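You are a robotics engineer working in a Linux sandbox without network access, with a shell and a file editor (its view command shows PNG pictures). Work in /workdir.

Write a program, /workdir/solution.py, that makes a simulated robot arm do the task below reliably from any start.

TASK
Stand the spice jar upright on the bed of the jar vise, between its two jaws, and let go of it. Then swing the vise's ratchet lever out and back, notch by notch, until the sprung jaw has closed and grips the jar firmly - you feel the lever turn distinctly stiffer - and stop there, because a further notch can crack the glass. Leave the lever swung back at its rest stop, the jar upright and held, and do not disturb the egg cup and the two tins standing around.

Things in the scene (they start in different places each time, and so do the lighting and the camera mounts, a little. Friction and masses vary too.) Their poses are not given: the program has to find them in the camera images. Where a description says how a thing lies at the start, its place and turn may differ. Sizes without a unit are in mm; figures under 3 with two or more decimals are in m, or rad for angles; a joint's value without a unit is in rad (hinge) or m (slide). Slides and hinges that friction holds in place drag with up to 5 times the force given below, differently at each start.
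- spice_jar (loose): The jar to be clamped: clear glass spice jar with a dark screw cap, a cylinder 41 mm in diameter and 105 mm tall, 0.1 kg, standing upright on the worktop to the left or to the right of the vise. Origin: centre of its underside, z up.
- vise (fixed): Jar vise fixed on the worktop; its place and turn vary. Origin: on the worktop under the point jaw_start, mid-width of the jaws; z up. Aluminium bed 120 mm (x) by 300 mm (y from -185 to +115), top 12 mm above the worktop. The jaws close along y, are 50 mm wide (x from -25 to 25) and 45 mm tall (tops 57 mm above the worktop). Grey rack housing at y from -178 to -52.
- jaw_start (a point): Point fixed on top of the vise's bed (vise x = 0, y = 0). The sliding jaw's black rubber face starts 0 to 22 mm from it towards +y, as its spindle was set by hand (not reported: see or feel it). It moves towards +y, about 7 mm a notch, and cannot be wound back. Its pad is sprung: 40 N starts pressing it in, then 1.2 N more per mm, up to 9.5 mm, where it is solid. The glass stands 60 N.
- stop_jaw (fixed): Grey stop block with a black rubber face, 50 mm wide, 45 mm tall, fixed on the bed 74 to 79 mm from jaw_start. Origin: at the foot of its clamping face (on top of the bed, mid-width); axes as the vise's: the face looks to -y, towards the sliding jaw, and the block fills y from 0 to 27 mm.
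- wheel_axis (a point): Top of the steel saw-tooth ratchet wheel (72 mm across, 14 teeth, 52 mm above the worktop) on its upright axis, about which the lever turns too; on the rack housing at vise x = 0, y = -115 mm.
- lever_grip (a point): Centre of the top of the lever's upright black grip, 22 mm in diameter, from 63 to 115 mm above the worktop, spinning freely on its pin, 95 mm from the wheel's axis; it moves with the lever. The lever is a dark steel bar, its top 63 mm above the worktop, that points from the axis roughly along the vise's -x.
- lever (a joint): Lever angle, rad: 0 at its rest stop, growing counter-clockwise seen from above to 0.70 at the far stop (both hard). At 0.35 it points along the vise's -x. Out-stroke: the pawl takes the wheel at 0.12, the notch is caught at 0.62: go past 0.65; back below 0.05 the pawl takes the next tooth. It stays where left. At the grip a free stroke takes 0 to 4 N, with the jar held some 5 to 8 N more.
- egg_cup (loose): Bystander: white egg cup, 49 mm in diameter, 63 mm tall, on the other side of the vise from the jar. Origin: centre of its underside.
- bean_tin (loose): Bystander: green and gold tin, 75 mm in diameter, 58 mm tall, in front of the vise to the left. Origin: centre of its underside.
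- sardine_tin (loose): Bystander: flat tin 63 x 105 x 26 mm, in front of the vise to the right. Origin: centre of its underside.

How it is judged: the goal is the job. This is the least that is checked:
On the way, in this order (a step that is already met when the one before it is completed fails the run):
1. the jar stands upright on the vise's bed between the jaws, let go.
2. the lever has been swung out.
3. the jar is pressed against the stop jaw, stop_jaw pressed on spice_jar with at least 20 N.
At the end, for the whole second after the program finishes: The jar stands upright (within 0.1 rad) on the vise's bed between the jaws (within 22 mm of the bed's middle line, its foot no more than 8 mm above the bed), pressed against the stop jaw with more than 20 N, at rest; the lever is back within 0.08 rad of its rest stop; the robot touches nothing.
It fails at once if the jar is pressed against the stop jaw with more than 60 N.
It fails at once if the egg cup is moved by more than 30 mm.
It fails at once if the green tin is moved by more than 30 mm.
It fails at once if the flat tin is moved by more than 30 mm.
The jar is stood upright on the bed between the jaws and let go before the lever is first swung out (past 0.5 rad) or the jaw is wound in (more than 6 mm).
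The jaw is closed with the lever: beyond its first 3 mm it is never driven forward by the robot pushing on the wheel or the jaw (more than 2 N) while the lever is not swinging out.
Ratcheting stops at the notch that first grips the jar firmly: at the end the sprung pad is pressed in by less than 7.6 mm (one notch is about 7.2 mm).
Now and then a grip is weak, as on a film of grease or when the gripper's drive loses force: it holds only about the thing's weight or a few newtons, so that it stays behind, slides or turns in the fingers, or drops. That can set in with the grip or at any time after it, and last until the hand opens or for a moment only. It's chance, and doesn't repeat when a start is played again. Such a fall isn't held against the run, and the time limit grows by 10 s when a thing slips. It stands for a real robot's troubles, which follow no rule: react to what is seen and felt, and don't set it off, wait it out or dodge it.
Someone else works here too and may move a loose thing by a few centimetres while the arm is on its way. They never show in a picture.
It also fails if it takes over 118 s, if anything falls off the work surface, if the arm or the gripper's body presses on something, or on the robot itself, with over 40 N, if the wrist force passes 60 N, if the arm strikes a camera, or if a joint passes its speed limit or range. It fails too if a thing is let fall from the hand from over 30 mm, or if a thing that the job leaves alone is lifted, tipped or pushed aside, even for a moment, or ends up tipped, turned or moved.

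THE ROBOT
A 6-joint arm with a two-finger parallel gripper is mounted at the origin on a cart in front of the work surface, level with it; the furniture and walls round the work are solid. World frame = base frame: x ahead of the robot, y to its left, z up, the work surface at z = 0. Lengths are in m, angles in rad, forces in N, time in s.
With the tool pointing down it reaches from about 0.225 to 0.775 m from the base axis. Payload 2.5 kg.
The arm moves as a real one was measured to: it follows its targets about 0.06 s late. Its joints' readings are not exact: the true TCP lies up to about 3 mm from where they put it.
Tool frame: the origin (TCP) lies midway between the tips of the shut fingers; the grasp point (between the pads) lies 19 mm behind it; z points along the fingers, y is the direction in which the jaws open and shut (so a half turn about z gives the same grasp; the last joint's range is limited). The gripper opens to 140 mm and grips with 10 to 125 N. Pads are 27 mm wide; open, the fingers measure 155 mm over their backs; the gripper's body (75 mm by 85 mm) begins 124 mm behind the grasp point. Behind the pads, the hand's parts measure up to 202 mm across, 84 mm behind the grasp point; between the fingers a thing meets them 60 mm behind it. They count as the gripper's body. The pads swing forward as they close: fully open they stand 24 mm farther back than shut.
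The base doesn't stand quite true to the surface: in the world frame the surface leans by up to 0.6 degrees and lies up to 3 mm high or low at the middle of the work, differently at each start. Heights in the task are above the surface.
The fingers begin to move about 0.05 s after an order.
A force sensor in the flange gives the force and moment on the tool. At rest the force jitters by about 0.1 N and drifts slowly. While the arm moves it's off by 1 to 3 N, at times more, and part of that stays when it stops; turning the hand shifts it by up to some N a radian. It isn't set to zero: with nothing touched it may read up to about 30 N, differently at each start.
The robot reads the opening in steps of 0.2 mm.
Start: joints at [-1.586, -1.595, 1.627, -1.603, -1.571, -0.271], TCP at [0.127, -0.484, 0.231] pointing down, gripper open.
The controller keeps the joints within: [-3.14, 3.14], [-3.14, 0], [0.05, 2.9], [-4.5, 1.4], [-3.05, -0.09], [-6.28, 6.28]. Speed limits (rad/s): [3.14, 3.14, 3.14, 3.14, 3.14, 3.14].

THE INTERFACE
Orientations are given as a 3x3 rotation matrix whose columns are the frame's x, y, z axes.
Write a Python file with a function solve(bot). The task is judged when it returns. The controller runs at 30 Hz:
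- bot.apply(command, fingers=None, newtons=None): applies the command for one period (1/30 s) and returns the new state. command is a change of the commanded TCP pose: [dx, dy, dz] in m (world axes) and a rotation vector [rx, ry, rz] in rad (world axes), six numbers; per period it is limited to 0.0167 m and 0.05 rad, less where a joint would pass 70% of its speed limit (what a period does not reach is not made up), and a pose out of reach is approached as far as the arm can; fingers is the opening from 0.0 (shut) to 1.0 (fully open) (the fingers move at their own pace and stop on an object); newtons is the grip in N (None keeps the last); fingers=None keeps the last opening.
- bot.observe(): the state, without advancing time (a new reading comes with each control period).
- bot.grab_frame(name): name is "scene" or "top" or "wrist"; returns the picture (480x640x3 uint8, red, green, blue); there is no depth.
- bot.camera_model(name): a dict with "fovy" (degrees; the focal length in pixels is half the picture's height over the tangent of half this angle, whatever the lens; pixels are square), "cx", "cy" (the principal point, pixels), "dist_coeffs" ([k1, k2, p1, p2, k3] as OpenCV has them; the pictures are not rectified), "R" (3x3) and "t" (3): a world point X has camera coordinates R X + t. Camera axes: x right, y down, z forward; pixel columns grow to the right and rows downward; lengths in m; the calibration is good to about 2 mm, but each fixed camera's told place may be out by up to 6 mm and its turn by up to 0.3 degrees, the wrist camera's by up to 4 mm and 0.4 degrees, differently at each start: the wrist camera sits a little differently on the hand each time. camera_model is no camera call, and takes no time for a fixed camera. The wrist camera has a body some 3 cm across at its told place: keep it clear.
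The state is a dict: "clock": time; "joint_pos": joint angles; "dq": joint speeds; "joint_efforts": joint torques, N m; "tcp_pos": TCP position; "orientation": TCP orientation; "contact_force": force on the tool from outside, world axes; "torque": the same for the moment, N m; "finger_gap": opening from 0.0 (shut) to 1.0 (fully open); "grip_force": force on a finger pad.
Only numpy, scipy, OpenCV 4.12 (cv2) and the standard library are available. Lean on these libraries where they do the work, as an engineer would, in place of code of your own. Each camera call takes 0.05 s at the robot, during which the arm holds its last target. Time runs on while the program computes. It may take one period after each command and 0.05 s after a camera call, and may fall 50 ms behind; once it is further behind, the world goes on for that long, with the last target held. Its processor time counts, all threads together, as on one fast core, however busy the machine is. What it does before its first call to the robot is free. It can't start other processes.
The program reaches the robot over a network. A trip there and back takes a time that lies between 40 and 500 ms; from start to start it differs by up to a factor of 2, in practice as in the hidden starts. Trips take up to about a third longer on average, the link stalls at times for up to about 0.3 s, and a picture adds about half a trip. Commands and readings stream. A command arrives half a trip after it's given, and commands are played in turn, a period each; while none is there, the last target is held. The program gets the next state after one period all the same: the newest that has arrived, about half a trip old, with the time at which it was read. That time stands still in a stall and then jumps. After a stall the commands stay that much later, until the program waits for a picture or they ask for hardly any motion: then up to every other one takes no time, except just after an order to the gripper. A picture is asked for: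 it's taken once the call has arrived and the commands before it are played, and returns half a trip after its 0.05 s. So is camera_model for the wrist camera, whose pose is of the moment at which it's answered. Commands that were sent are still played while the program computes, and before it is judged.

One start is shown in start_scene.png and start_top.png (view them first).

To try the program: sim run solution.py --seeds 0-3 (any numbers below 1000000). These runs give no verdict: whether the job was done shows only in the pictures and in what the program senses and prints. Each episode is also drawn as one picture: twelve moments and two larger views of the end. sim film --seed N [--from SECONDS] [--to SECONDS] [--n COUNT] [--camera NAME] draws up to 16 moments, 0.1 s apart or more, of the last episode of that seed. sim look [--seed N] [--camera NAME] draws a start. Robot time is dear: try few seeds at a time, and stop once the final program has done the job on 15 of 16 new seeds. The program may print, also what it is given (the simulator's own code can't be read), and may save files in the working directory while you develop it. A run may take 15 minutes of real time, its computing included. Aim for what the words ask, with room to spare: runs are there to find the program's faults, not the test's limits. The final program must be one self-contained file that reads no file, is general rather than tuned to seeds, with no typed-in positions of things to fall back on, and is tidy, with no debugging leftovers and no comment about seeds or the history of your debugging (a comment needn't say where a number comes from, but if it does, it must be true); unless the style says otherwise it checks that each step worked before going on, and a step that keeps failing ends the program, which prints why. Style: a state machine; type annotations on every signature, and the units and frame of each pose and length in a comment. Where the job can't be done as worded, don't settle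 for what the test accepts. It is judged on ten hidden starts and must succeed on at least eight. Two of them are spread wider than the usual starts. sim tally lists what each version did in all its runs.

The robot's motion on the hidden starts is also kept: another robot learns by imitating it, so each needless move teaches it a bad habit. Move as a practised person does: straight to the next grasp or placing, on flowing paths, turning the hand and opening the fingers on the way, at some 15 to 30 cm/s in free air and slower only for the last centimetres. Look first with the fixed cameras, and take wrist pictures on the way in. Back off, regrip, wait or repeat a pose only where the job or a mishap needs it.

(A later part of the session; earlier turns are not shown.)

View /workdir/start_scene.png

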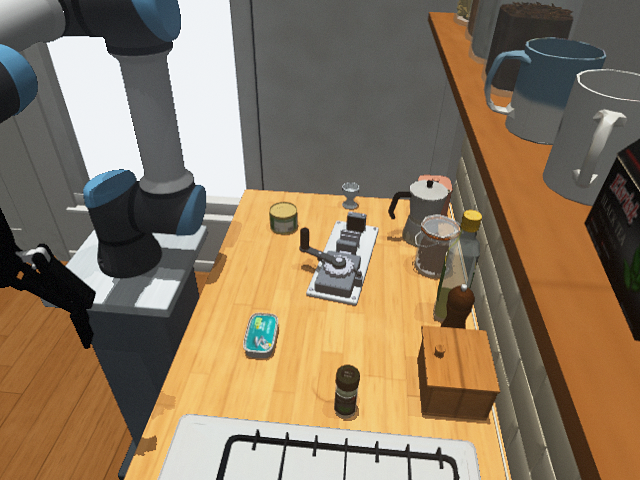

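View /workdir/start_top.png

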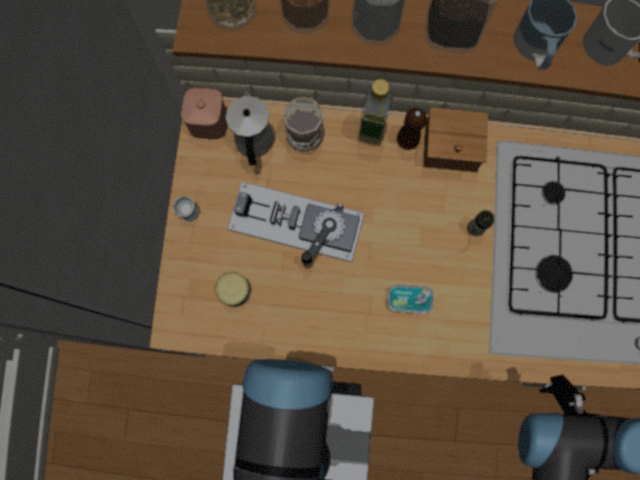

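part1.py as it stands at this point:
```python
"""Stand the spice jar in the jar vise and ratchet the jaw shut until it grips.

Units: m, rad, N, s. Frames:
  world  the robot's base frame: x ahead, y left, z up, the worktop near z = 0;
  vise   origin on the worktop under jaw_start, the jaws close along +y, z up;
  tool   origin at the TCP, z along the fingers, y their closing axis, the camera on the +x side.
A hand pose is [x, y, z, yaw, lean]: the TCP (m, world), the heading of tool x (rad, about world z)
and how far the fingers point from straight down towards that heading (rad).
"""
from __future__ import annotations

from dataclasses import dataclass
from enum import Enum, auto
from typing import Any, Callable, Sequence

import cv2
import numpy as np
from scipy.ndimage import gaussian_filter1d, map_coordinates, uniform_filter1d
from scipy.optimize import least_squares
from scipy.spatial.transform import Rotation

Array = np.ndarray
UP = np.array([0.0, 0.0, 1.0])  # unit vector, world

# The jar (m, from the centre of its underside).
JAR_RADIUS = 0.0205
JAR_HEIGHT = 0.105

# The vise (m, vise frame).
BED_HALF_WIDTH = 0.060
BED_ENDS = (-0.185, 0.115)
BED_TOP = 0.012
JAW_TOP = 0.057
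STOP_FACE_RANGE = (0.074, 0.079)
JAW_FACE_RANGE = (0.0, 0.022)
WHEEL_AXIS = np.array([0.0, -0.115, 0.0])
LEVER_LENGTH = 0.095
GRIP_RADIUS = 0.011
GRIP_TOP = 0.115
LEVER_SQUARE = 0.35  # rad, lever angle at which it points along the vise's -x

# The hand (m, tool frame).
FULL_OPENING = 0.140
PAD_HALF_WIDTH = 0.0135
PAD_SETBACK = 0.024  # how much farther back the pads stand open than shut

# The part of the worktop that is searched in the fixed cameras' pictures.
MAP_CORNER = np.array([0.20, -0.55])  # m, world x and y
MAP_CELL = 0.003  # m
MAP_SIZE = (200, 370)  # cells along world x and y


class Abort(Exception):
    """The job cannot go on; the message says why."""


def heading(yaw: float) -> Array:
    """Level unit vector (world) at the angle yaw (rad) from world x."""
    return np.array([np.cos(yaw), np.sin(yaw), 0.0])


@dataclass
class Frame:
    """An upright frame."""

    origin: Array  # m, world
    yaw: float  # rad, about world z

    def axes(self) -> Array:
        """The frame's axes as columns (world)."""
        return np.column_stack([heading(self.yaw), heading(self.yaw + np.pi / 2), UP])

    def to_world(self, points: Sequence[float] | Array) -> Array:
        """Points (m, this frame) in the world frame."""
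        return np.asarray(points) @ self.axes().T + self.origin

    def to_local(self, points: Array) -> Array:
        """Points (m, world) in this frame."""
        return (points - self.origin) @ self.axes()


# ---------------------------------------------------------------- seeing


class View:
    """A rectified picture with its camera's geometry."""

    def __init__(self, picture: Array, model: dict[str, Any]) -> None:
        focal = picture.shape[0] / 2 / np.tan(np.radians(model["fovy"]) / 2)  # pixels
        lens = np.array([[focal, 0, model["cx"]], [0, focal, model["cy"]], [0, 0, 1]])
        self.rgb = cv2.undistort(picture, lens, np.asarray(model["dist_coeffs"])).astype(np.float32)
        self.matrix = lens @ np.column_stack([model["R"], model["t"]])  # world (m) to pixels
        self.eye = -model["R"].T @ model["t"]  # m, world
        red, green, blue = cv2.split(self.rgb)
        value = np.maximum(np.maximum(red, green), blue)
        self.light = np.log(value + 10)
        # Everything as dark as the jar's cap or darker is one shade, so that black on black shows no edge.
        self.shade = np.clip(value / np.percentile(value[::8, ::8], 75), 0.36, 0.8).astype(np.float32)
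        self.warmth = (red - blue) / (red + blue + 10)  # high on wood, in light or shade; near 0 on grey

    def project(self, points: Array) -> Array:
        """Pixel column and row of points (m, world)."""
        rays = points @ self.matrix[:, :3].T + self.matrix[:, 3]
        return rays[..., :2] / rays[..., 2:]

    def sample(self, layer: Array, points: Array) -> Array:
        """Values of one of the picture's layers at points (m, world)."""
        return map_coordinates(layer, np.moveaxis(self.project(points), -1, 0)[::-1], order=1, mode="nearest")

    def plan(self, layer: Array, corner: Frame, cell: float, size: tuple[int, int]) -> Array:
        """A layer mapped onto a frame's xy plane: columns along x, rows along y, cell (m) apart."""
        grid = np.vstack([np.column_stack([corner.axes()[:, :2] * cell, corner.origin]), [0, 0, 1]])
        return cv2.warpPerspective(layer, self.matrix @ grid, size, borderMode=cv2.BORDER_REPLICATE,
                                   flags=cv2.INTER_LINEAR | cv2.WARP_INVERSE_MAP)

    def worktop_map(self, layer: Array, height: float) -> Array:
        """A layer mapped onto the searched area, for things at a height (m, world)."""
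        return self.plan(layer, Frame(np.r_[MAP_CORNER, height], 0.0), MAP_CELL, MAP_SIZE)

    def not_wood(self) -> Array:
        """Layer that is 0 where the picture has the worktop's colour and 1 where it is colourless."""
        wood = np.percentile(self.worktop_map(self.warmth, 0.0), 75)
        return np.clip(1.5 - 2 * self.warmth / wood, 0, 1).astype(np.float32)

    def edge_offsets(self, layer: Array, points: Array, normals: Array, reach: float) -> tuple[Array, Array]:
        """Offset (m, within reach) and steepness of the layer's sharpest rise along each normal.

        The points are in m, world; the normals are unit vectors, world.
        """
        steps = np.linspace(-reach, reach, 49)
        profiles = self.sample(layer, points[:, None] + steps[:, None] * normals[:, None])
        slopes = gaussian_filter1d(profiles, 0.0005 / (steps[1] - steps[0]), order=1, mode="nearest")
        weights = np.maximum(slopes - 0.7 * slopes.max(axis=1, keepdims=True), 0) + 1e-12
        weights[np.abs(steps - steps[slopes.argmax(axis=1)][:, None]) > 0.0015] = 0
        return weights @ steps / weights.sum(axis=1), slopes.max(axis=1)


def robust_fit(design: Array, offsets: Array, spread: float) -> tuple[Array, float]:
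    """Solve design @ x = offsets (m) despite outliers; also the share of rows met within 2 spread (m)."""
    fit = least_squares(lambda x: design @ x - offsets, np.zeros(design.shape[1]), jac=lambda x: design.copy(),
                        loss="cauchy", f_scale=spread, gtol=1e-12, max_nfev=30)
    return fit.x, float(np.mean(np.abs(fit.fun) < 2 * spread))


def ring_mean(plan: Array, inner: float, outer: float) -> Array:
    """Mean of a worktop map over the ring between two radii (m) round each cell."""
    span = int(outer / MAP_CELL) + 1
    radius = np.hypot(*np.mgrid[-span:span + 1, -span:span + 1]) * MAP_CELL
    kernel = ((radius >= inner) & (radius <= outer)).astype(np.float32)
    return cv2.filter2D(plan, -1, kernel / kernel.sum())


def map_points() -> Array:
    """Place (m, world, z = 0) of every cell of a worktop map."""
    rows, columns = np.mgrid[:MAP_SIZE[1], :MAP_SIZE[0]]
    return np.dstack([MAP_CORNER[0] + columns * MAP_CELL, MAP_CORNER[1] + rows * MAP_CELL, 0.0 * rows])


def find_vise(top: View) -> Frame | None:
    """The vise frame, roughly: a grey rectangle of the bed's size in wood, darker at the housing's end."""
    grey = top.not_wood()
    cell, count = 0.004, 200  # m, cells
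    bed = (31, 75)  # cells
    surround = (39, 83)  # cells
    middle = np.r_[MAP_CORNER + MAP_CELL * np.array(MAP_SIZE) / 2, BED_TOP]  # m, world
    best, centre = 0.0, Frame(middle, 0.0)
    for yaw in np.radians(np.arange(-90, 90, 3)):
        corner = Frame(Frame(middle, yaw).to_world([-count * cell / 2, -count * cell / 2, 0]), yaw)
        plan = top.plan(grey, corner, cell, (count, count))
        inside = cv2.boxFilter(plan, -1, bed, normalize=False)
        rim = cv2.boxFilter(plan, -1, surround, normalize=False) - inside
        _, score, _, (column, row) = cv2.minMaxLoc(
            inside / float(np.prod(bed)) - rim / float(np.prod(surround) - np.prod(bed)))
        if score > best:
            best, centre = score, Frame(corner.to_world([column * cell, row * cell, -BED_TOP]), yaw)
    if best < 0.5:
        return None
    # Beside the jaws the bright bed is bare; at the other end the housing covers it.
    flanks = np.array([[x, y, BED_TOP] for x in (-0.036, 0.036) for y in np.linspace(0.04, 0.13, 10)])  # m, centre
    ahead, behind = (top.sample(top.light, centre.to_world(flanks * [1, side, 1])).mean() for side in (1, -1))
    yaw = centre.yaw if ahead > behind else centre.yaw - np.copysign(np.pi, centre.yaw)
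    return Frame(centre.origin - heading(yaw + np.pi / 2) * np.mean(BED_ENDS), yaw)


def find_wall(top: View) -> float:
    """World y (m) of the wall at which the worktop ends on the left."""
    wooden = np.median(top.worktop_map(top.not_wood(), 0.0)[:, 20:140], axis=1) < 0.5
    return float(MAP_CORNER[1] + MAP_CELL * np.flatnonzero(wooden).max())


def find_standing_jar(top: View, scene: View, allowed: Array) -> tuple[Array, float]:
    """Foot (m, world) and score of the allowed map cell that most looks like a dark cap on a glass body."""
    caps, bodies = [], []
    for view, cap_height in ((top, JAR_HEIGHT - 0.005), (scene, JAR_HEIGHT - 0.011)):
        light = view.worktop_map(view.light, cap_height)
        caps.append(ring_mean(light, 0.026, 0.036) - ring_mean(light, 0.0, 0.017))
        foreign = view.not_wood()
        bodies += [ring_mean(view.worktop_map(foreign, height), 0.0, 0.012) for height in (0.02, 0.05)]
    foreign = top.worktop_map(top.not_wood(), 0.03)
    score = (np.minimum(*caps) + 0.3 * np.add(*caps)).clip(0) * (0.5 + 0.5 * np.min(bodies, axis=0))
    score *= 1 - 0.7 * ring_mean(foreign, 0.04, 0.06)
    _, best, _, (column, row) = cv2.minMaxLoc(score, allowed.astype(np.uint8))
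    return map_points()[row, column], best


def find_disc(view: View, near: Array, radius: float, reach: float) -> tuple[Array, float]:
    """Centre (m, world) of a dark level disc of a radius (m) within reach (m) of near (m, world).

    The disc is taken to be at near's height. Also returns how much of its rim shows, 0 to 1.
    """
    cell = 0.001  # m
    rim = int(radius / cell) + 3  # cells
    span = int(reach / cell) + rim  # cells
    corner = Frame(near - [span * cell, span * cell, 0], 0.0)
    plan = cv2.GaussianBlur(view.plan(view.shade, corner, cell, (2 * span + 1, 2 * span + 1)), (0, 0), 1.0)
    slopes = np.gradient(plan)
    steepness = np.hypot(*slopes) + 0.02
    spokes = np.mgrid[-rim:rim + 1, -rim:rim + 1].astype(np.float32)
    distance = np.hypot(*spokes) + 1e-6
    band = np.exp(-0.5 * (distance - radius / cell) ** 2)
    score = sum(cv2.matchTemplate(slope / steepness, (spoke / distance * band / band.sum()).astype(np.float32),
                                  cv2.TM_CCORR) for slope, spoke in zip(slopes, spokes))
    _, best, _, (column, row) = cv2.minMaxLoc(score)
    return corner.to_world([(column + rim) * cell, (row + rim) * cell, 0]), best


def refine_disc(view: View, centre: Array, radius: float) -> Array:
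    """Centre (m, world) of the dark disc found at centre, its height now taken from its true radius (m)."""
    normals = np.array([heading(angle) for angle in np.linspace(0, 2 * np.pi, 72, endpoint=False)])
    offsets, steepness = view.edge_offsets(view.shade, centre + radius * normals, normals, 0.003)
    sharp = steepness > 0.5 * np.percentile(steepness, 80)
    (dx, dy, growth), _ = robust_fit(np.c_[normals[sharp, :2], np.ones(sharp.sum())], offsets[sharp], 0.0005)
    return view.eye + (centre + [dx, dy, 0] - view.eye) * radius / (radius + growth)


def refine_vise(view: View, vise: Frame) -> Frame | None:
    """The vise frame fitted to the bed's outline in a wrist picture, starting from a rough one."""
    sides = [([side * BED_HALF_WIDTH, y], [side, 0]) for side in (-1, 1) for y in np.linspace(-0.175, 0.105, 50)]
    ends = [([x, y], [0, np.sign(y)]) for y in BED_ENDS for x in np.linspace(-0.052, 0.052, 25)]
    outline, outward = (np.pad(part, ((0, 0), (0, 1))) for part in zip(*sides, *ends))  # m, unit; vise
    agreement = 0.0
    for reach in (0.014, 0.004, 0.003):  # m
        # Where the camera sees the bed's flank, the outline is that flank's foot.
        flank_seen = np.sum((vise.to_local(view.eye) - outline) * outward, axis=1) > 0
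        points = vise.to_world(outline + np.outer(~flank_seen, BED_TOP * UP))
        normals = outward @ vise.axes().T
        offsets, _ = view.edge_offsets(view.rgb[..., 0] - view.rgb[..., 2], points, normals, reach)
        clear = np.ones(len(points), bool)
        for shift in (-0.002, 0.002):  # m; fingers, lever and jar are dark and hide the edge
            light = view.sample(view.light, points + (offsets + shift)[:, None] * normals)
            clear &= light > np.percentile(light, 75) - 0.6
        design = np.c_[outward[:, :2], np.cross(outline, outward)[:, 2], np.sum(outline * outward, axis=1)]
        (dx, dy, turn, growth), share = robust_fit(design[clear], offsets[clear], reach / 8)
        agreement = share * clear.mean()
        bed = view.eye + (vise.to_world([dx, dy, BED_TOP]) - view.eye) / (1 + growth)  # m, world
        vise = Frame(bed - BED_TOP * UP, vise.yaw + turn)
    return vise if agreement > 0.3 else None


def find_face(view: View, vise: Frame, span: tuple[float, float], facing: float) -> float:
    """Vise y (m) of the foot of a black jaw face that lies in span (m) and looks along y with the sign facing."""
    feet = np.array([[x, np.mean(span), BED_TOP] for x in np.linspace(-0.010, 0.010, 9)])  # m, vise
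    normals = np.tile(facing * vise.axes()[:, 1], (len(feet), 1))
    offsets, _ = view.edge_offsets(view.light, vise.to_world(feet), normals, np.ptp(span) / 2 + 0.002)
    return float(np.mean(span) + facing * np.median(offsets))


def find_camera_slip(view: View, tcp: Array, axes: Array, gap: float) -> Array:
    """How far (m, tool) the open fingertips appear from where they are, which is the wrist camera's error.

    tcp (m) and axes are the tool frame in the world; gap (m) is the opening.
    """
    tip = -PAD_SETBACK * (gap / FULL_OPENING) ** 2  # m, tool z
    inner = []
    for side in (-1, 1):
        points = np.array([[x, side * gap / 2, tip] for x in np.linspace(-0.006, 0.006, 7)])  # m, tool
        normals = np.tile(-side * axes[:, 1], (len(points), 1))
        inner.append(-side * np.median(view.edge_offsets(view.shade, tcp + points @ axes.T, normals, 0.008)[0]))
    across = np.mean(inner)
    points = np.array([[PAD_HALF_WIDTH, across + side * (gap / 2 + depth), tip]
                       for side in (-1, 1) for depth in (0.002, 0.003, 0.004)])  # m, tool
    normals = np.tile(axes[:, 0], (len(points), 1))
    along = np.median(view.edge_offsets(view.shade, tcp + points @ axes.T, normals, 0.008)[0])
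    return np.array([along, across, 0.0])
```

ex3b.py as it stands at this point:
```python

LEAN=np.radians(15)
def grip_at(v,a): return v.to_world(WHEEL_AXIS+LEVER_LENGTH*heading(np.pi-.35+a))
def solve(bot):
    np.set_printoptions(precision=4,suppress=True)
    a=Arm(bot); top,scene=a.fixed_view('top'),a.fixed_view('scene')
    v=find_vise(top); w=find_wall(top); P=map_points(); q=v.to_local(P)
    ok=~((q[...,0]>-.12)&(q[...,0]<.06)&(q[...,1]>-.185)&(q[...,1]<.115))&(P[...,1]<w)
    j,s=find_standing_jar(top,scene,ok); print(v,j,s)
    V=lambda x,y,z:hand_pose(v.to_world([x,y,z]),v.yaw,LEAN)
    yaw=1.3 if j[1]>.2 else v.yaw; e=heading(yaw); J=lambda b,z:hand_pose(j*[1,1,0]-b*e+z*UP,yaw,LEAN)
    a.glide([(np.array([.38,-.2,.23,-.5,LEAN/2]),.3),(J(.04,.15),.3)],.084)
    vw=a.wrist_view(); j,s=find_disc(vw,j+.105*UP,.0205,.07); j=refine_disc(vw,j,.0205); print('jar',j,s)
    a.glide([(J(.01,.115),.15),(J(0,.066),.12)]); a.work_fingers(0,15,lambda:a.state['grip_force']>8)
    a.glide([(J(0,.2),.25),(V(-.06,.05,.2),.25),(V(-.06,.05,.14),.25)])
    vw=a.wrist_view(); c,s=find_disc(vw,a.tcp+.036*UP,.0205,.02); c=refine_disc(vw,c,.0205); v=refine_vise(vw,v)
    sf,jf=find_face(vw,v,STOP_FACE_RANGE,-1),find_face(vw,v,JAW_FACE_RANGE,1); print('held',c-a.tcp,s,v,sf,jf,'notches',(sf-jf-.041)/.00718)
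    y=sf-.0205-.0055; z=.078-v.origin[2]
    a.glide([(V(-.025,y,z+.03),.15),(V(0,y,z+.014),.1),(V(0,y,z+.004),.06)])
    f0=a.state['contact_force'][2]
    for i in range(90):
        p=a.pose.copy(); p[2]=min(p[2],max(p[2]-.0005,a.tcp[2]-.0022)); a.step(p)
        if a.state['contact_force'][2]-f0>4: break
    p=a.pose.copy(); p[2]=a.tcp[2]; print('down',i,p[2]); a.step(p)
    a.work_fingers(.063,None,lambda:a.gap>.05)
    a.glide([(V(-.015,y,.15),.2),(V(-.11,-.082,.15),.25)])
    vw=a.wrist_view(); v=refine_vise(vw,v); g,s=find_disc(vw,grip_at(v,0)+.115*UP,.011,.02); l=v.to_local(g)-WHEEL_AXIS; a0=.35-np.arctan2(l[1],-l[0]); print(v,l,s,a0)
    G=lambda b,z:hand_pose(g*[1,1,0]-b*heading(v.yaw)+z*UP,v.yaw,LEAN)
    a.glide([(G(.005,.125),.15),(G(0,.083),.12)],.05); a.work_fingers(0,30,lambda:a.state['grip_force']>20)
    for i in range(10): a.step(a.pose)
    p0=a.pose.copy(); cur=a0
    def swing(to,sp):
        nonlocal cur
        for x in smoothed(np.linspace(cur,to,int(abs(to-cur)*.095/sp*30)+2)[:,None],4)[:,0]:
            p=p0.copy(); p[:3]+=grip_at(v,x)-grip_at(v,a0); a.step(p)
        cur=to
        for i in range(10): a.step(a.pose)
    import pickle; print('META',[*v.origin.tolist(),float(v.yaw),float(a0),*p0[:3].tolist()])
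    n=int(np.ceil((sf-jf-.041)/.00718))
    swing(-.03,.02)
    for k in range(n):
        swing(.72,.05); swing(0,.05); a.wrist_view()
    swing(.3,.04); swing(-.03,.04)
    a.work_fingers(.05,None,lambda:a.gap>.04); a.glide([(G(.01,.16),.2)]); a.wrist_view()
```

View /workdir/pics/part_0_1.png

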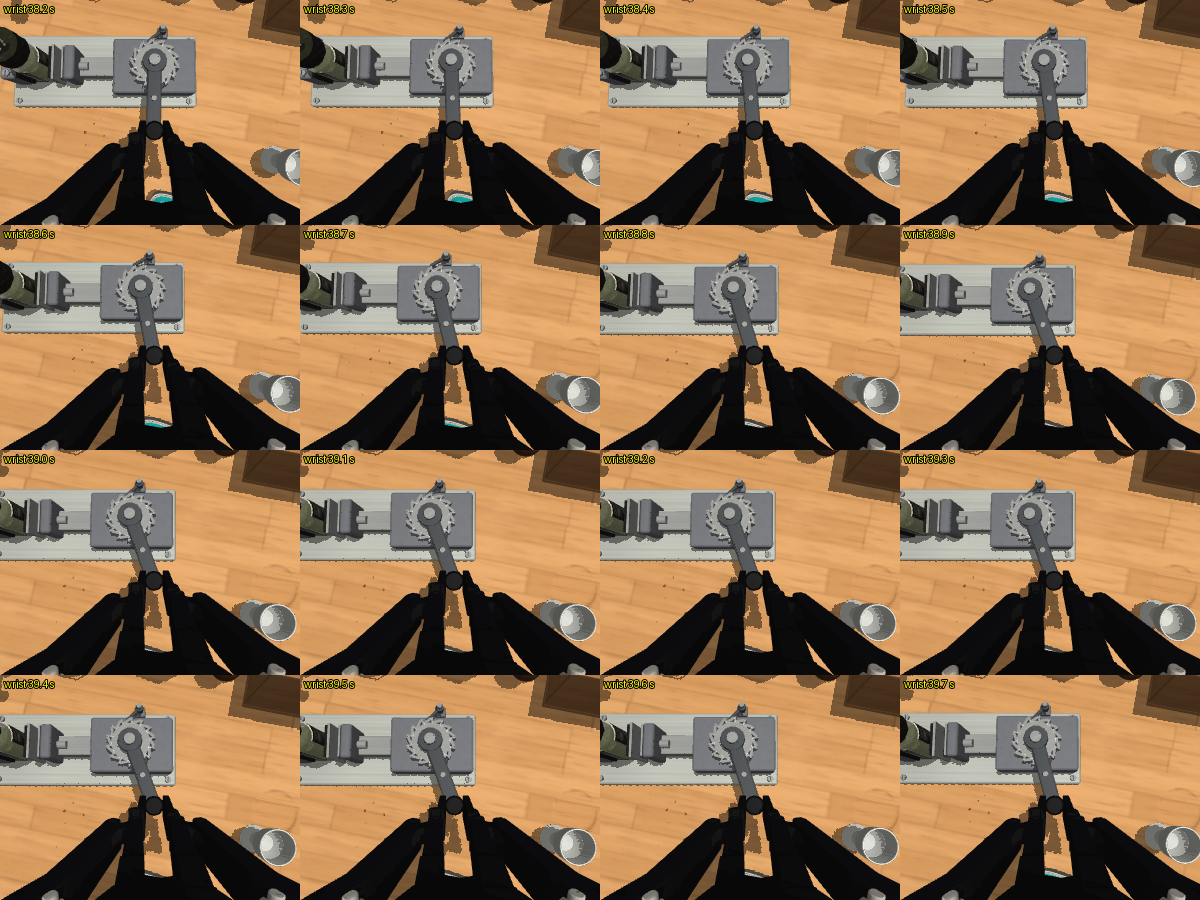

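```bash
cd /workdir; python3 - <<'E'
s=open('part1.py').read()
s=s.replace('''    ends = [([x, y], [0, np.sign(y)]) for y in BED_ENDS for x in np.linspace(-0.052, 0.052, 25)]
''','''    ends = [([x, BED_ENDS[1]], [0, 1]) for x in np.linspace(-0.055, 0.055, 30)]
    ends += [([x, BED_ENDS[0]], [0, -1]) for x in np.linspace(-0.056, -0.042, 12)]  # the housing hides the rest
''')
s=s.replace("LEVER_SQUARE = 0.35  # rad, lever angle at which it points along the vise's -x\n","""NOTCH = 0.00718  # the jaw's travel for one tooth
JAW_GEARING = 0.016  # m of the jaw for one rad of the wheel

# Lever angles (rad, from the rest stop).
LEVER_SQUARE = 0.35  # it points along the vise's -x
FAR_STOP = 0.70
""")
s+='''

def jaw_match(before: View, after: View, vise: Frame, face: float, travel: float) -> float:
    """How well (-1 to 1) two pictures agree that the jaw's carrier has moved on by travel (m).

    face is the vise y (m) that the jaw's face had in the first picture.
    """
    cell = 0.0005  # m
    size = (80, int((face + 0.025) / cell))  # cells; from behind the carrier block to the springs
    old, new = (view.plan(view.light, Frame(vise.to_world([-0.020, y, JAW_TOP]), vise.yaw), cell, (size[0], rows))
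                for view, y, rows in ((before, -0.042, size[1]), (after, -0.044 + travel, size[1] + 8)))
    return float(cv2.matchTemplate(new, old, cv2.TM_CCOEFF_NORMED).max())
'''
open('part1.py','w').write(s)
E
cat > part3.py <<'E'


# ---------------------------------------------------------------- the lever

MOMENT_ARM = 0.32  # m; the sensor's moment over the sideways force at the pads
HALF_CLAMPED = 3.4  # N at the grip above a free stroke: the jaw then presses with 20 N
LEVER_GIVE = 0.0008  # rad/N by which the fingers and a hard stop yield
# Behind a caught notch the wheel falls back to where it was at a lever angle of 0.58. Stiffness that
# sets in before that stays as a grip; stiffness that sets in later is lost, and takes one more notch.
LAST_FIRM_ONSET = 0.56  # rad
PAD_STARTS = 0.553  # rad; an onset this late leaves the pad just about to be pressed in


def grip_offset(vise: Frame, angle: float) -> Array:
    """From the wheel's axis to the lever's grip (m, world) at a lever angle (rad)."""
    return LEVER_LENGTH * heading(vise.yaw + np.pi - LEVER_SQUARE + angle)


def lever_angle(vise: Frame, offset: Array) -> float:
    """Lever angle (rad) at which the grip lies at offset (m, world) from the wheel's axis."""
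    x, y, _ = offset @ vise.axes()
    return float(LEVER_SQUARE - np.arctan2(y, -x))


class Lever:
    """The ratchet lever, held by its grip."""

    def __init__(self, arm: Arm, vise: Frame, angle: float) -> None:
        self.arm, self.vise = arm, vise
        self.angle = angle  # rad, as commanded
        self.centre = arm.pose[:3] - grip_offset(vise, angle)  # m, world: centre of the TCP's arc
        self.closed_gap = arm.gap  # m

    def feel(self) -> tuple[float, float]:
        """The lever's angle (rad) and its resistance to swinging out (N, with the sensor's offset in it).

        The resistance is taken from the moment, which motion disturbs far less than the force.
        """
        offset = self.arm.tcp - self.centre
        play = max(self.arm.gap - self.closed_gap, 0.0) / 2  # m; fingers forced apart leave the grip behind
        return (lever_angle(self.vise, offset) - play / LEVER_LENGTH,
                float(-self.arm.state["torque"][:2] @ offset[:2] / LEVER_LENGTH / MOMENT_ARM))

    def stroke(self, overreach: float) -> tuple[Array, Array]:
        """Swing out to overreach (rad) past the far stop and back to rest.

        Returns the angles (rad) and resistances (N) felt on the way out.
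        """
        angles = [self.angle]
        for angle, speed in ((0.45, 0.11), (FAR_STOP + overreach, 0.055), (0.0, 0.14)):  # rad, m/s
            periods = int(abs(angle - angles[-1]) * LEVER_LENGTH / speed * RATE) + 1
            angles.extend(np.linspace(angles[-1], angle, periods + 1)[1:])
            if angle > FAR_STOP or angle == 0.0:
                angles.extend([angle] * 4)  # so that smoothing does not cut the turning points short
        felt = []
        for angle in smoothed(np.array(angles[:-4]), 3):
            self.arm.step(np.r_[self.centre + grip_offset(self.vise, angle), self.arm.pose[3:]])
            felt.append(self.feel())
        self.angle = 0.0
        for _ in range(int(2 * RATE)):  # readings lag: they must have caught up with the return
            if felt[-1][0] < min(0.55, max(felt)[0] - 0.1):
                break
            self.arm.step(self.arm.pose)
            felt.append(self.feel())
        reached, resistance = np.array(felt).T
        far = reached.argmax() + 1
        outward = slice(reached[:far].argmin(), far)
        return reached[outward], resistance[outward]

    def shift_scale(self, error: float) -> None:
        """Let every angle read error (rad) more from now on, without moving the hand."""
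        place = self.centre + grip_offset(self.vise, self.angle)  # m, world
        self.angle += error
        self.centre = place - grip_offset(self.vise, self.angle)


def stiffness_onset(angles: Array, extra: Array) -> float:
    """Lever angle (rad) at which an out-stroke's extra resistance (N) turns stiff; inf if it stays free."""
    stiff = extra > HALF_CLAMPED
    lasting = np.flatnonzero(stiff[1:-2] & stiff[2:-1] & stiff[3:] & ~stiff[:-3])
    if len(lasting) == 0:
        return np.inf
    edge = slice(lasting[0], lasting[0] + 2)
    return float(np.interp(HALF_CLAMPED, extra[edge], angles[edge]))


# ---------------------------------------------------------------- the job

LEAN = np.radians(15)  # keeps the wrist clear of shelf and wall, and puts the camera over the TCP
FAST, STEADY, SLOW = 0.30, 0.22, 0.12  # m/s
JAR_OPENING, LEVER_OPENING = 0.076, 0.060  # m
JAR_GRIP, LEVER_GRIP = 15.0, 30.0  # N
HOLD_HEIGHT = 0.066  # m, TCP above the jar's foot
CARRY_HEIGHT = 0.085  # m, jar's foot above the worktop: over tins, jaws and wheel
LOOK_HEIGHT = 0.150  # m, TCP above the worktop for a wrist picture with the hand empty
TRIES = 4  # of one step


class Step(Enum):
    """The states of the job."""

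    SURVEY = auto()
    REACH_JAR = auto()
    GRASP_JAR = auto()
    CARRY_JAR = auto()
    SET_DOWN = auto()
    FIND_LOST_JAR = auto()
    REACH_LEVER = auto()
    GRASP_LEVER = auto()
    RATCHET = auto()
    LET_GO = auto()
    DONE = auto()


class Job:
    """The state machine: each state's method does its step, checks it and returns the next state."""

    def __init__(self, bot: Any) -> None:
        self.arm = Arm(bot)
        self.setbacks: dict[Step, int] = {}
        self.step = Step.SURVEY
        self.vise: Frame
        self.wall: float  # m, world y
        self.jar: Array  # m, world: the standing jar's foot
        self.in_hand: Array  # m, world axes: from the TCP to the held jar's foot
        self.stop_face: float  # m, vise y
        self.jaw_face: float  # m, vise y, before the first notch
        self.grip: Array  # m, world: top of the lever's grip
        self.lever: Lever
        self.unwound_view: View | None = None  # the vise before the first notch
        self.free_resistance: float | None = None  # N, of a stroke with the jar not yet held
        self.far_stop_felt = False
        self.strokes = 0
        self.onset = np.inf  # rad, lever angle at which the last stroke turned stiff

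    def run(self) -> None:
        """Go through the states until the job is done."""
        actions = {Step.SURVEY: self.survey, Step.REACH_JAR: self.reach_jar, Step.GRASP_JAR: self.grasp_jar,
                   Step.CARRY_JAR: self.carry_jar, Step.SET_DOWN: self.set_down,
                   Step.FIND_LOST_JAR: self.find_lost_jar, Step.REACH_LEVER: self.reach_lever,
                   Step.GRASP_LEVER: self.grasp_lever, Step.RATCHET: self.ratchet, Step.LET_GO: self.let_go}
        while self.step is not Step.DONE:
            self.step = actions[self.step]()

    def setback(self, reason: str, then: Step) -> Step:
        """Note that the present step failed and go on with then, unless it keeps failing."""
        self.setbacks[self.step] = self.setbacks.get(self.step, 0) + 1
        if self.setbacks[self.step] >= TRIES:
            raise Abort(f"{self.step.name} failed {TRIES} times: {reason}")
        print(f"{self.arm.state['clock']:.1f} s, {self.step.name}: {reason}")
        return then

    # Poses and checks that several states share.

    def at_vise(self, x: float, y: float, z: float) -> Array:
        """Hand pose with the TCP at a point (m, vise), the fingers closing along the jaws' travel."""
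        return hand_pose(self.vise.to_world([x, y, z]), self.vise.yaw, LEAN)

    def at_jar(self, back: float, height: float) -> Array:
        """Hand pose back (m) from the standing jar's axis, the TCP at a height (m) above its foot.

        The hand is turned from the vise's heading only as far as its knuckles need to clear the wall.
        """
        room = self.wall - self.jar[1] - 0.020  # m, with a margin
        yaws = np.linspace(self.vise.yaw, np.pi / 2, 30)
        knuckles = (JAR_OPENING / 2 + KNUCKLE_OVERHANG) * np.abs(np.cos(yaws)) - 0.007 * np.sin(yaws)  # m, world y
        yaw = yaws[np.argmax(knuckles < max(room, 0.0))]
        return hand_pose(self.jar - back * heading(yaw) + height * UP, yaw, LEAN)

    def over_lever(self) -> Array:
        """Hand pose from which the wrist camera sees the lever's grip, the jaws and the jar."""
        x, y, _ = self.vise.to_local(self.grip)
        return self.at_vise(x - 0.020, y, LOOK_HEIGHT)

    def on_bed(self, places: Array) -> Array:
        """Whether places (m, world) lie over the vise's bed."""
        x, y, _ = np.moveaxis(self.vise.to_local(places), -1, 0)
        return (np.abs(x) < BED_HALF_WIDTH) & (y > BED_ENDS[0]) & (y < BED_ENDS[1])

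    def jar_lost(self) -> bool:
        """Whether the fingers have closed where the jar should be."""
        return self.arm.gap < 1.5 * JAR_RADIUS

    def bump_guard(self) -> Callable[[], bool]:
        """A test of whether the hand has run into something since now."""
        untouched = self.arm.state["contact_force"]  # N, world
        return lambda: bool(np.linalg.norm(self.arm.state["contact_force"] - untouched) > 12)

    def see_standing_jar(self, view: View, near: Array, reach: float) -> Array | None:
        """The foot (m, world) of the jar if it stands within reach (m) of near (m, world) in a wrist picture."""
        cap, rim = find_disc(view, near + JAR_HEIGHT * UP, JAR_RADIUS, reach)
        cap = refine_disc(view, cap, JAR_RADIUS)
        print('see', cap, rim)
        floor = BED_TOP if self.on_bed(cap) else 0.0  # m, world z
        if rim < 0.4 or abs(cap[2] - JAR_HEIGHT - floor) > 0.025:
            return None
        return np.r_[cap[:2], floor]

    def jar_between_jaws(self, view: View, tolerance: float) -> bool:
        """Whether a picture from over the lever shows the jar upright within tolerance (m) of the middle line."""
        cap, rim = find_disc(view, self.jar + JAR_HEIGHT * UP, JAR_RADIUS, 0.035)
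        x, y, _ = self.vise.to_local(cap)
        print('between', x, y - self.stop_face + JAR_RADIUS, rim)
        return rim > 0.35 and abs(x) < tolerance and self.jaw_face < y < self.stop_face

    # The states.

    def survey(self) -> Step:
        """Find the vise, the wall and the jar with the fixed cameras."""
        top, scene = self.arm.fixed_view("top"), self.arm.fixed_view("scene")
        vise = find_vise(top)
        if vise is None:
            return self.setback("the vise is not to be seen", Step.SURVEY)
        self.vise, self.wall = vise, find_wall(top)
        self.grip = vise.to_world(WHEEL_AXIS) + grip_offset(vise, 0.0) + GRIP_TOP * UP
        places = map_points()
        allowed = (~self.on_bed(places) & (places[..., 1] < self.wall)
                   & (np.linalg.norm((places - self.grip)[..., :2], axis=2) > 0.03))
        self.jar, score = find_standing_jar(top, scene, allowed)
        print('survey', vise, self.wall, self.jar, score)
        if score < 0.3:
            return self.setback("the jar is not to be seen", Step.SURVEY)
        return Step.REACH_JAR

    def reach_jar(self) -> Step:
        """Move in over the jar and find it afresh with the wrist camera, since it may have been moved."""
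        look = self.at_jar(0.040, LOOK_HEIGHT)
        legs = [(look, FAST)]
        halfway = (self.arm.pose + look) / 2
        if (radius := np.hypot(*halfway[:2])) < 0.38:  # m; swing round the robot's own base
            halfway[:2] *= 0.38 / radius
            legs.insert(0, (halfway, FAST))
        self.arm.glide(legs, JAR_OPENING)
        jar = self.see_standing_jar(self.arm.wrist_view(), self.jar, 0.08)
        if jar is None:
            return self.setback("the jar does not stand where it was seen", Step.FIND_LOST_JAR)
        self.jar = jar
        return Step.GRASP_JAR

    def grasp_jar(self) -> Step:
        """Lower the fingers round the jar and close them."""
        above = self.at_jar(0.012, JAR_HEIGHT + 0.020)
        if not self.arm.glide([(above, STEADY), (self.at_jar(0.0, HOLD_HEIGHT), SLOW)], None, self.bump_guard()):
            self.arm.glide([(above, STEADY)])
            return self.setback("the fingers met something on the way down", Step.REACH_JAR)
        self.arm.work_fingers(0.0, JAR_GRIP, lambda: self.arm.state["grip_force"] > 0.5 or self.jar_lost())
        if self.jar_lost():
            self.arm.glide([(above, STEADY)], JAR_OPENING)
            return self.setback("the fingers closed on nothing", Step.REACH_JAR)
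        return Step.CARRY_JAR

    def carry_jar(self) -> Step:
        """Carry the jar to just in front of the jaws, and measure the jaws and the held jar in one picture."""
        height = CARRY_HEIGHT + HOLD_HEIGHT  # m, TCP
        lifted = np.r_[self.arm.pose[:2], height - 0.015, self.arm.pose[3:]]
        goal = self.at_vise(-0.060, 0.050, height - 0.010)
        way = (goal - lifted)[:2]  # m, world
        share = np.clip((self.grip - lifted[:3])[:2] @ way / (way @ way), 0.2, 0.8)
        passing = lifted + share * (goal - lifted)
        passing[2] = height
        aside = passing[:2] - self.grip[:2]  # m, world; the lever's grip is too tall to pass over
        passing[:2] = self.grip[:2] + aside * max(1.0, 0.058 / np.linalg.norm(aside))
        if not self.arm.glide([(lifted, STEADY), (passing, FAST), (goal, STEADY)], None, self.jar_lost):
            return self.setback("the jar slipped out of the fingers", Step.FIND_LOST_JAR)
        view = self.arm.wrist_view()
        if self.jar_lost():
            return self.setback("the jar slipped out of the fingers", Step.FIND_LOST_JAR)
        vise = refine_vise(view, self.vise)
        if vise is None:
            raise Abort("the vise's bed does not show in the wrist picture")
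        self.vise = vise
        self.stop_face = float(np.clip(find_face(view, vise, STOP_FACE_RANGE, -1), *STOP_FACE_RANGE))
        self.jaw_face = float(np.clip(find_face(view, vise, JAW_FACE_RANGE, 1), *JAW_FACE_RANGE))
        rises = np.arange(JAR_HEIGHT - HOLD_HEIGHT, -0.005, -0.008)  # m, cap above the TCP; less if it slid
        cap, rim = max((find_disc(view, self.arm.tcp + rise * UP, JAR_RADIUS, 0.015) for rise in rises),
                       key=lambda found: found[1])
        self.in_hand = refine_disc(view, cap, JAR_RADIUS) - JAR_HEIGHT * UP - self.arm.tcp
        print('held', self.in_hand, rim, vise, self.stop_face, self.jaw_face)
        return Step.SET_DOWN

    def set_down(self) -> Step:
        """Bring the jar in between the jaws, feel it touch the bed, and open the fingers."""
        arm = self.arm
        slack = self.stop_face - self.jaw_face - 2 * JAR_RADIUS  # m
        y = self.stop_face - JAR_RADIUS - min(slack / 2, 0.007)  # m, vise
        dx, _, dz = self.in_hand @ self.vise.axes()  # m, vise; along y the pads centre the jar
        bumped = self.bump_guard()
        untouched = arm.state["contact_force"][2]  # N, world z
        legs = [(self.at_vise(x - dx, y, BED_TOP + clearance - dz), speed)
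                for x, clearance, speed in ((-0.030, 0.040, STEADY), (0.0, 0.018, SLOW), (0.0, 0.004, SLOW / 2))]
        arm.glide(legs, None, lambda: self.jar_lost() or bumped())
        floor = legs[-1][0][2] - 0.016  # m, world z of the TCP below which the jar must have touched
        touched = False
        while not (touched or self.jar_lost() or arm.pose[2] < floor):
            # Never far ahead of the late readings, so that the touch stays light.
            lower = np.clip(arm.tcp[2] - 0.0025, arm.pose[2] - 0.0006, arm.pose[2])
            arm.step(np.r_[arm.pose[:2], lower, arm.pose[3:]])
            touched = arm.state["contact_force"][2] - untouched > 4
        print('down', touched, arm.tcp[2], legs[-1][0][2] - 0.004)
        arm.step(np.r_[arm.pose[:2], arm.tcp[2], arm.pose[3:]])
        if not arm.work_fingers(LEVER_OPENING, None, lambda: arm.gap > 2 * JAR_RADIUS + 0.004):
            raise Abort("the fingers do not open")
        self.jar = self.vise.to_world([0.0, y, BED_TOP])
        return Step.REACH_LEVER

    def find_lost_jar(self) -> Step:
        """Look for the jar after it has been lost."""
        arm = self.arm
        arm.glide([(np.r_[arm.pose[:2] - 0.04 * heading(arm.pose[3])[:2], 0.18, arm.pose[3:]], STEADY)], JAR_OPENING)
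        view = arm.wrist_view()
        jar = self.see_standing_jar(view, np.r_[arm.tcp[:2], 0.0], 0.12)
        if jar is None:
            arm.fixed_view("top"), arm.fixed_view("scene")
            raise Abort("the jar does not stand")
        self.jar = jar
        return Step.GRASP_JAR

    def reach_lever(self) -> Step:
        """Rise off whatever is between the fingers, move over the lever, and check the jar from there."""
        x, y, _ = self.vise.to_local(self.arm.pose[:3])
        self.arm.glide([(self.at_vise(x - 0.018, y, LOOK_HEIGHT - 0.005), STEADY), (self.over_lever(), FAST)],
                       LEVER_OPENING)
        view = self.arm.wrist_view()
        vise = refine_vise(view, self.vise)
        print('lever view', vise)
        if vise is not None:
            self.vise = vise
        if self.strokes == 0:
            if not self.jar_between_jaws(view, 0.014):
                return self.setback("the jar does not stand in the middle of the jaws", Step.FIND_LOST_JAR)
            self.unwound_view = view
        grip, rim = find_disc(view, self.grip, GRIP_RADIUS, 0.025)
        radius = np.linalg.norm((self.vise.to_local(grip) - WHEEL_AXIS)[:2])  # m
        print('grip', rim, radius)
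        if rim < 0.35 or abs(radius - LEVER_LENGTH) > 0.006:
            return self.setback("the lever's grip is not to be seen", Step.REACH_LEVER)
        self.grip = grip
        return Step.GRASP_LEVER

    def grasp_lever(self) -> Step:
        """Lower the fingers round the lever's grip and close them."""
        arm = self.arm
        x, y, _ = self.vise.to_local(self.grip)
        legs = [(self.at_vise(x - 0.007, y, GRIP_TOP + 0.012), STEADY), (self.at_vise(x, y, GRIP_TOP - 0.030), SLOW)]
        if not arm.glide(legs, None, self.bump_guard()):
            return self.setback("the fingers met something on the way down", Step.REACH_LEVER)
        arm.work_fingers(0.0, LEVER_GRIP, lambda: arm.state["grip_force"] > 0.5 and arm.gap < 2 * GRIP_RADIUS)
        if abs(arm.gap - 2 * GRIP_RADIUS) > 0.005:
            return self.setback("the fingers missed the lever's grip", Step.REACH_LEVER)
        self.lever = Lever(arm, self.vise, lever_angle(self.vise, self.grip - self.vise.to_world(WHEEL_AXIS)))
        print('a0', self.lever.angle)
        self.far_stop_felt = False
        return Step.RATCHET

    def ratchet(self) -> Step:
        """Make one stroke and judge by its feel whether the jar is now held."""
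        if self.strokes * NOTCH > self.stop_face - self.jaw_face - 2 * JAR_RADIUS + 3 * NOTCH:
            raise Abort("the lever never turned stiff, though the jaw should have closed")
        angles, resistance = self.lever.stroke(0.010 if self.far_stop_felt else 0.025)
        self.grip = np.r_[self.arm.pose[:2], self.grip[2]]
        if self.arm.gap < GRIP_RADIUS:
            return self.setback("the lever slipped out of the fingers", Step.REACH_LEVER)
        if angles[-1] < 0.65:
            self.arm.work_fingers(0.04, None, lambda: self.arm.gap > 0.035)
            self.arm.work_fingers(0.0, LEVER_GRIP, lambda: self.arm.gap < 2 * GRIP_RADIUS)
            return self.setback("the lever lagged behind the hand and fell short of the notch", Step.RATCHET)
        self.strokes += 1
        if self.free_resistance is None:  # the jaws start too far apart for the first notch to reach the jar
            self.free_resistance = float(np.median(np.interp(np.linspace(0.40, 0.62, 12), angles, resistance)))
        extra = resistance - self.free_resistance  # N
        self.onset = stiffness_onset(angles, extra)
        print('stroke', self.strokes, 'onset', round(self.onset, 3), 'reach', angles[-1].round(3), 'end extra', extra[-3:].round(1), 'gap', round(self.arm.gap, 4))
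        if not self.far_stop_felt and self.onset > 0.65:
            error = FAR_STOP - np.max(angles - LEVER_GIVE * extra.clip(0))
            self.lever.shift_scale(error)
            self.far_stop_felt = bool(extra[angles > 0.65].max() > 2)
            print('scale', error, self.far_stop_felt, self.free_resistance)
        return Step.LET_GO if self.onset < LAST_FIRM_ONSET else Step.RATCHET

    def let_go(self) -> Step:
        """Release the lever at its rest stop, rise, and check the notch, the jar and the lever in a picture."""
        arm = self.arm
        if not arm.work_fingers(LEVER_OPENING, None, lambda: arm.gap > 2 * GRIP_RADIUS + 0.006):
            raise Abort("the fingers do not open")
        arm.glide([(self.over_lever(), STEADY)])
        view = arm.wrist_view()
        travel = self.stop_face - self.jaw_face - 2 * JAR_RADIUS + (PAD_STARTS - self.onset) * JAW_GEARING  # m
        notches = round(travel / NOTCH)
        caught, missed = (jaw_match(self.unwound_view, view, self.vise, self.jaw_face, count * NOTCH)
                          for count in (notches, notches - 1))
        self.grip, _ = find_disc(view, self.grip, GRIP_RADIUS, 0.025)
        angle = lever_angle(self.vise, self.grip - self.vise.to_world(WHEEL_AXIS))
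        print('final', travel / NOTCH, caught, missed, angle)
        if missed > max(caught + 0.15, 0.5):
            self.strokes = notches - 1
            return self.setback("the pawl skipped and the last notch was not caught", Step.GRASP_LEVER)
        if not self.jar_between_jaws(view, 0.022):
            raise Abort("the jaw is closed, but the jar does not stand upright in it")
        return Step.DONE


def solve(bot: Any) -> None:
    """Do the job, or print why it could not be done."""
    try:
        Job(bot).run()
        print("Done: the jar is clamped and the lever is back at rest.")
    except Abort as reason:
        print(f"Stopped: {reason}.")
E
sed -i 's/^PAD_SETBACK.*/&\nKNUCKLE_OVERHANG = 0.031  # how far the widest part stands out beyond a pad'"'"'s face/' part1.py
cat > go.sh <<'E'
#!/bin/bash
# usage: go.sh seeds [extra file]
cd /workdir; (cat part1.py part2.py part3.py $2; echo "np.set_printoptions(precision=4,suppress=True)"; cat rec.py) > dev.py
sim run dev.py --seeds $1 > out.txt; cat out.txt >> all.txt
python3 - <<'P'
import re,os
seed=None
for l in open('out.txt'):
    m=re.match(r'seed (\d+):',l)
    if m: seed=m[1]
    if 'LOG' in l:
        if os.path.exists(l.split()[1]): os.rename(l.split()[1],f'logs/s{seed}.pkl')
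    elif 'printed:' not in l: print(re.sub(r'(\d\.\d{4})\d+',r'\1',l.replace('np.float64','').replace('(forces smoothed over 0.04 s; joint_speed as a share of its limit)','')),end='')
P
E
chmod +x go.sh; ./go.sh 1-4
```

```text
seed 1: stopped at 14.02 s: the program stopped with an error, or used up its computing time (14.02 s, 0.07 s of it while the program computed)
  peaks : {'wrist_N': 14.92, 'joint_speed': 0.25}
    Traceback (most recent call last):
      File "/workdir/dev.py", line 834, in solve
        try: _solve(r)
             ~~~~~~^^^
      File "/workdir/dev.py", line 814, in solve
        Job(bot).run()
        ~~~~~~~~~~~~^^
      File "/workdir/dev.py", line 552, in run
        self.step = actions[self.step]()
                    ~~~~~~~~~~~~~~~~~~^^
      File "/workdir/dev.py", line 768, in ratchet
        angles, resistance = self.lever.stroke(0.010 if self.far_stop_felt else 0.025)
                             ~~~~~~~~~~~~~~~~~^^^^^^^^^^^^^^^^^^^^^^^^^^^^^^^^^^^^^^^^
      File "/workdir/dev.py", line 465, in stroke
        for angle in smoothed(np.array(angles[:-4]), 3):
                     ~~~~~~~~^^^^^^^^^^^^^^^^^^^^^^^^^^
      File "/workdir/dev.py", line 325, in smoothed
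        path = np.pad(path, ((window - 1, window - 1), (0, 0)), "edge")
    ValueError: operands could not be broadcast together with remapped shapes [original->remapped]: (2,2)  and requested shape (1,2)
    survey Frame(origin=array([0.5553, 0.0525, 0.    ]), yaw=(0.2094)) 0.368 [0.452 0.311 0.   ] 1.1873
    slip [-0.0022 -0.0028  0.    ]
    see [0.4529 0.3154 0.1   ] 0.7470
    held [-0.002  -0.0003 -0.0726] 0.5018 Frame(origin=array([ 0.562 ,  0.0445, -0.0035]), yaw=(0.1980)) 0.0765 0.0
    down True 0.0773 0.0810
    lever view Frame(origin=array([ 0.5624,  0.0441, -0.0072]), yaw=(0.2022))
    between -5.3918e-05 -0.0065 0.5327
    grip 0.7232 0.0971
    a0 0.0146
seed 2: stopped at 12.62 s: the program stopped with an error, or used up its computing time (12.62 s, 0.07 s of it while the program computed)
  peaks : {'wrist_N': 13.85, 'joint_speed': 0.24}; upsets: ['spice_jar was moved 19 mm at 2.8 s']
    Traceback (most recent call last):
      File "/workdir/dev.py", line 834, in solve
        try: _solve(r)
             ~~~~~~^^^
      File "/workdir/dev.py", line 814, in solve
        Job(bot).run()
        ~~~~~~~~~~~~^^
      File "/workdir/dev.py", line 552, in run
        self.step = actions[self.step]()
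                    ~~~~~~~~~~~~~~~~~~^^
      File "/workdir/dev.py", line 768, in ratchet
        angles, resistance = self.lever.stroke(0.010 if self.far_stop_felt else 0.025)
                             ~~~~~~~~~~~~~~~~~^^^^^^^^^^^^^^^^^^^^^^^^^^^^^^^^^^^^^^^^
      File "/workdir/dev.py", line 465, in stroke
        for angle in smoothed(np.array(angles[:-4]), 3):
                     ~~~~~~~~^^^^^^^^^^^^^^^^^^^^^^^^^^
      File "/workdir/dev.py", line 325, in smoothed
        path = np.pad(path, ((window - 1, window - 1), (0, 0)), "edge")
    ValueError: operands could not be broadcast together with remapped shapes [original->remapped]: (2,2)  and requested shape (1,2)
    survey Frame(origin=array([0.5477, 0.0248, 0.    ]), yaw=(-0.1570)) 0.365 [ 0.605 -0.259  0.   ] 1.7120
    slip [-0.0029  0.0006  0.    ]
    see [ 0.623  -0.2696  0.0992] 0.7627
    held [-0.0017 -0.0001 -0.0753] 0.5153 Frame(origin=array([ 0.5416,  0.0244, -0.0044]), yaw=(-0.1818)) 0.0781 0.0128
    down True 0.0801 0.0829
    lever view Frame(origin=array([ 0.5416,  0.0212, -0.0063]), yaw=(-0.1810))
    between -0.0002 -0.0057 0.5476
    grip 0.7461 0.0957
    a0 0.0147
seed 3: stopped at 13.97 s: the program stopped with an error, or used up its computing time (13.97 s, 0.07 s of it while the program computed)
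  peaks : {'wrist_N': 15.23, 'joint_speed': 0.3}; upsets: ['spice_jar was moved 25 mm at 3.6 s']
    Traceback (most recent call last):
      File "/workdir/dev.py", line 834, in solve
        try: _solve(r)
             ~~~~~~^^^
      File "/workdir/dev.py", line 814, in solve
        Job(bot).run()
        ~~~~~~~~~~~~^^
      File "/workdir/dev.py", line 552, in run
        self.step = actions[self.step]()
                    ~~~~~~~~~~~~~~~~~~^^
      File "/workdir/dev.py", line 768, in ratchet
        angles, resistance = self.lever.stroke(0.010 if self.far_stop_felt else 0.025)
                             ~~~~~~~~~~~~~~~~~^^^^^^^^^^^^^^^^^^^^^^^^^^^^^^^^^^^^^^^^
      File "/workdir/dev.py", line 465, in stroke
        for angle in smoothed(np.array(angles[:-4]), 3):
                     ~~~~~~~~^^^^^^^^^^^^^^^^^^^^^^^^^^
      File "/workdir/dev.py", line 325, in smoothed
        path = np.pad(path, ((window - 1, window - 1), (0, 0)), "edge")
    ValueError: operands could not be broadcast together with remapped shapes [original->remapped]: (2,2)  and requested shape (1,2)
    survey Frame(origin=array([0.5915, 0.0168, 0.    ]), yaw=(0.0523)) 0.353 [0.407 0.302 0.   ] 1.1635
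    slip [-0.0008 -0.0003  0.    ]
    see [0.3957 0.3429 0.1047] 0.6441
    held [-0.001   0.0003 -0.072 ] 0.4693 Frame(origin=array([ 0.5924,  0.0223, -0.0033]), yaw=(0.0318)) 0.0766 0.0007
    down True 0.0796 0.0807
    lever view Frame(origin=array([ 0.5913,  0.023 , -0.0034]), yaw=(0.0390))
    between 0.0003 -0.0086 0.5267
    grip 0.6934 0.0963
    a0 0.0515
seed 4: stopped at 17.14 s: the program stopped with an error, or used up its computing time (17.14 s, 0.07 s of it while the program computed)
  peaks : {'wrist_N': 19.36, 'joint_speed': 0.22}
    Traceback (most recent call last):
      File "/workdir/dev.py", line 834, in solve
        try: _solve(r)
             ~~~~~~^^^
      File "/workdir/dev.py", line 814, in solve
        Job(bot).run()
        ~~~~~~~~~~~~^^
      File "/workdir/dev.py", line 552, in run
        self.step = actions[self.step]()
                    ~~~~~~~~~~~~~~~~~~^^
      File "/workdir/dev.py", line 768, in ratchet
        angles, resistance = self.lever.stroke(0.010 if self.far_stop_felt else 0.025)
                             ~~~~~~~~~~~~~~~~~^^^^^^^^^^^^^^^^^^^^^^^^^^^^^^^^^^^^^^^^
      File "/workdir/dev.py", line 465, in stroke
        for angle in smoothed(np.array(angles[:-4]), 3):
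                     ~~~~~~~~^^^^^^^^^^^^^^^^^^^^^^^^^^
      File "/workdir/dev.py", line 325, in smoothed
        path = np.pad(path, ((window - 1, window - 1), (0, 0)), "edge")
    ValueError: operands could not be broadcast together with remapped shapes [original->remapped]: (2,2)  and requested shape (1,2)
    survey Frame(origin=array([0.5444, 0.06  , 0.    ]), yaw=(-0.2094)) 0.362 [ 0.596 -0.214  0.   ] 1.0209
    slip [ 0.0013 -0.0002  0.    ]
    see [ 0.6047 -0.2154  0.1013] 0.7556
    6.0 s, CARRY_JAR: the jar slipped out of the fingers
    see [ 0.6034 -0.2112  0.0958] 0.4590
    held [ 0.0031 -0.0008 -0.0737] 0.5393 Frame(origin=array([ 0.548 ,  0.0616, -0.0033]), yaw=(-0.1770)) 0.0766 0.0112
    down True 0.0777 0.0823
    lever view Frame(origin=array([ 0.5485,  0.0614, -0.0074]), yaw=(-0.1768))
    between -0.0015 -0.0070 0.5534
    grip 0.7301 0.0976
    a0 0.0623
seed 1 drawn, picture: /workdir/pics/film_29_1.png
seed 2 drawn, picture: /workdir/pics/film_29_2.png
seed 3 drawn, picture: /workdir/pics/film_29_3.png
seed 4 drawn, picture: /workdir/pics/film_29_4.png
4 run
```

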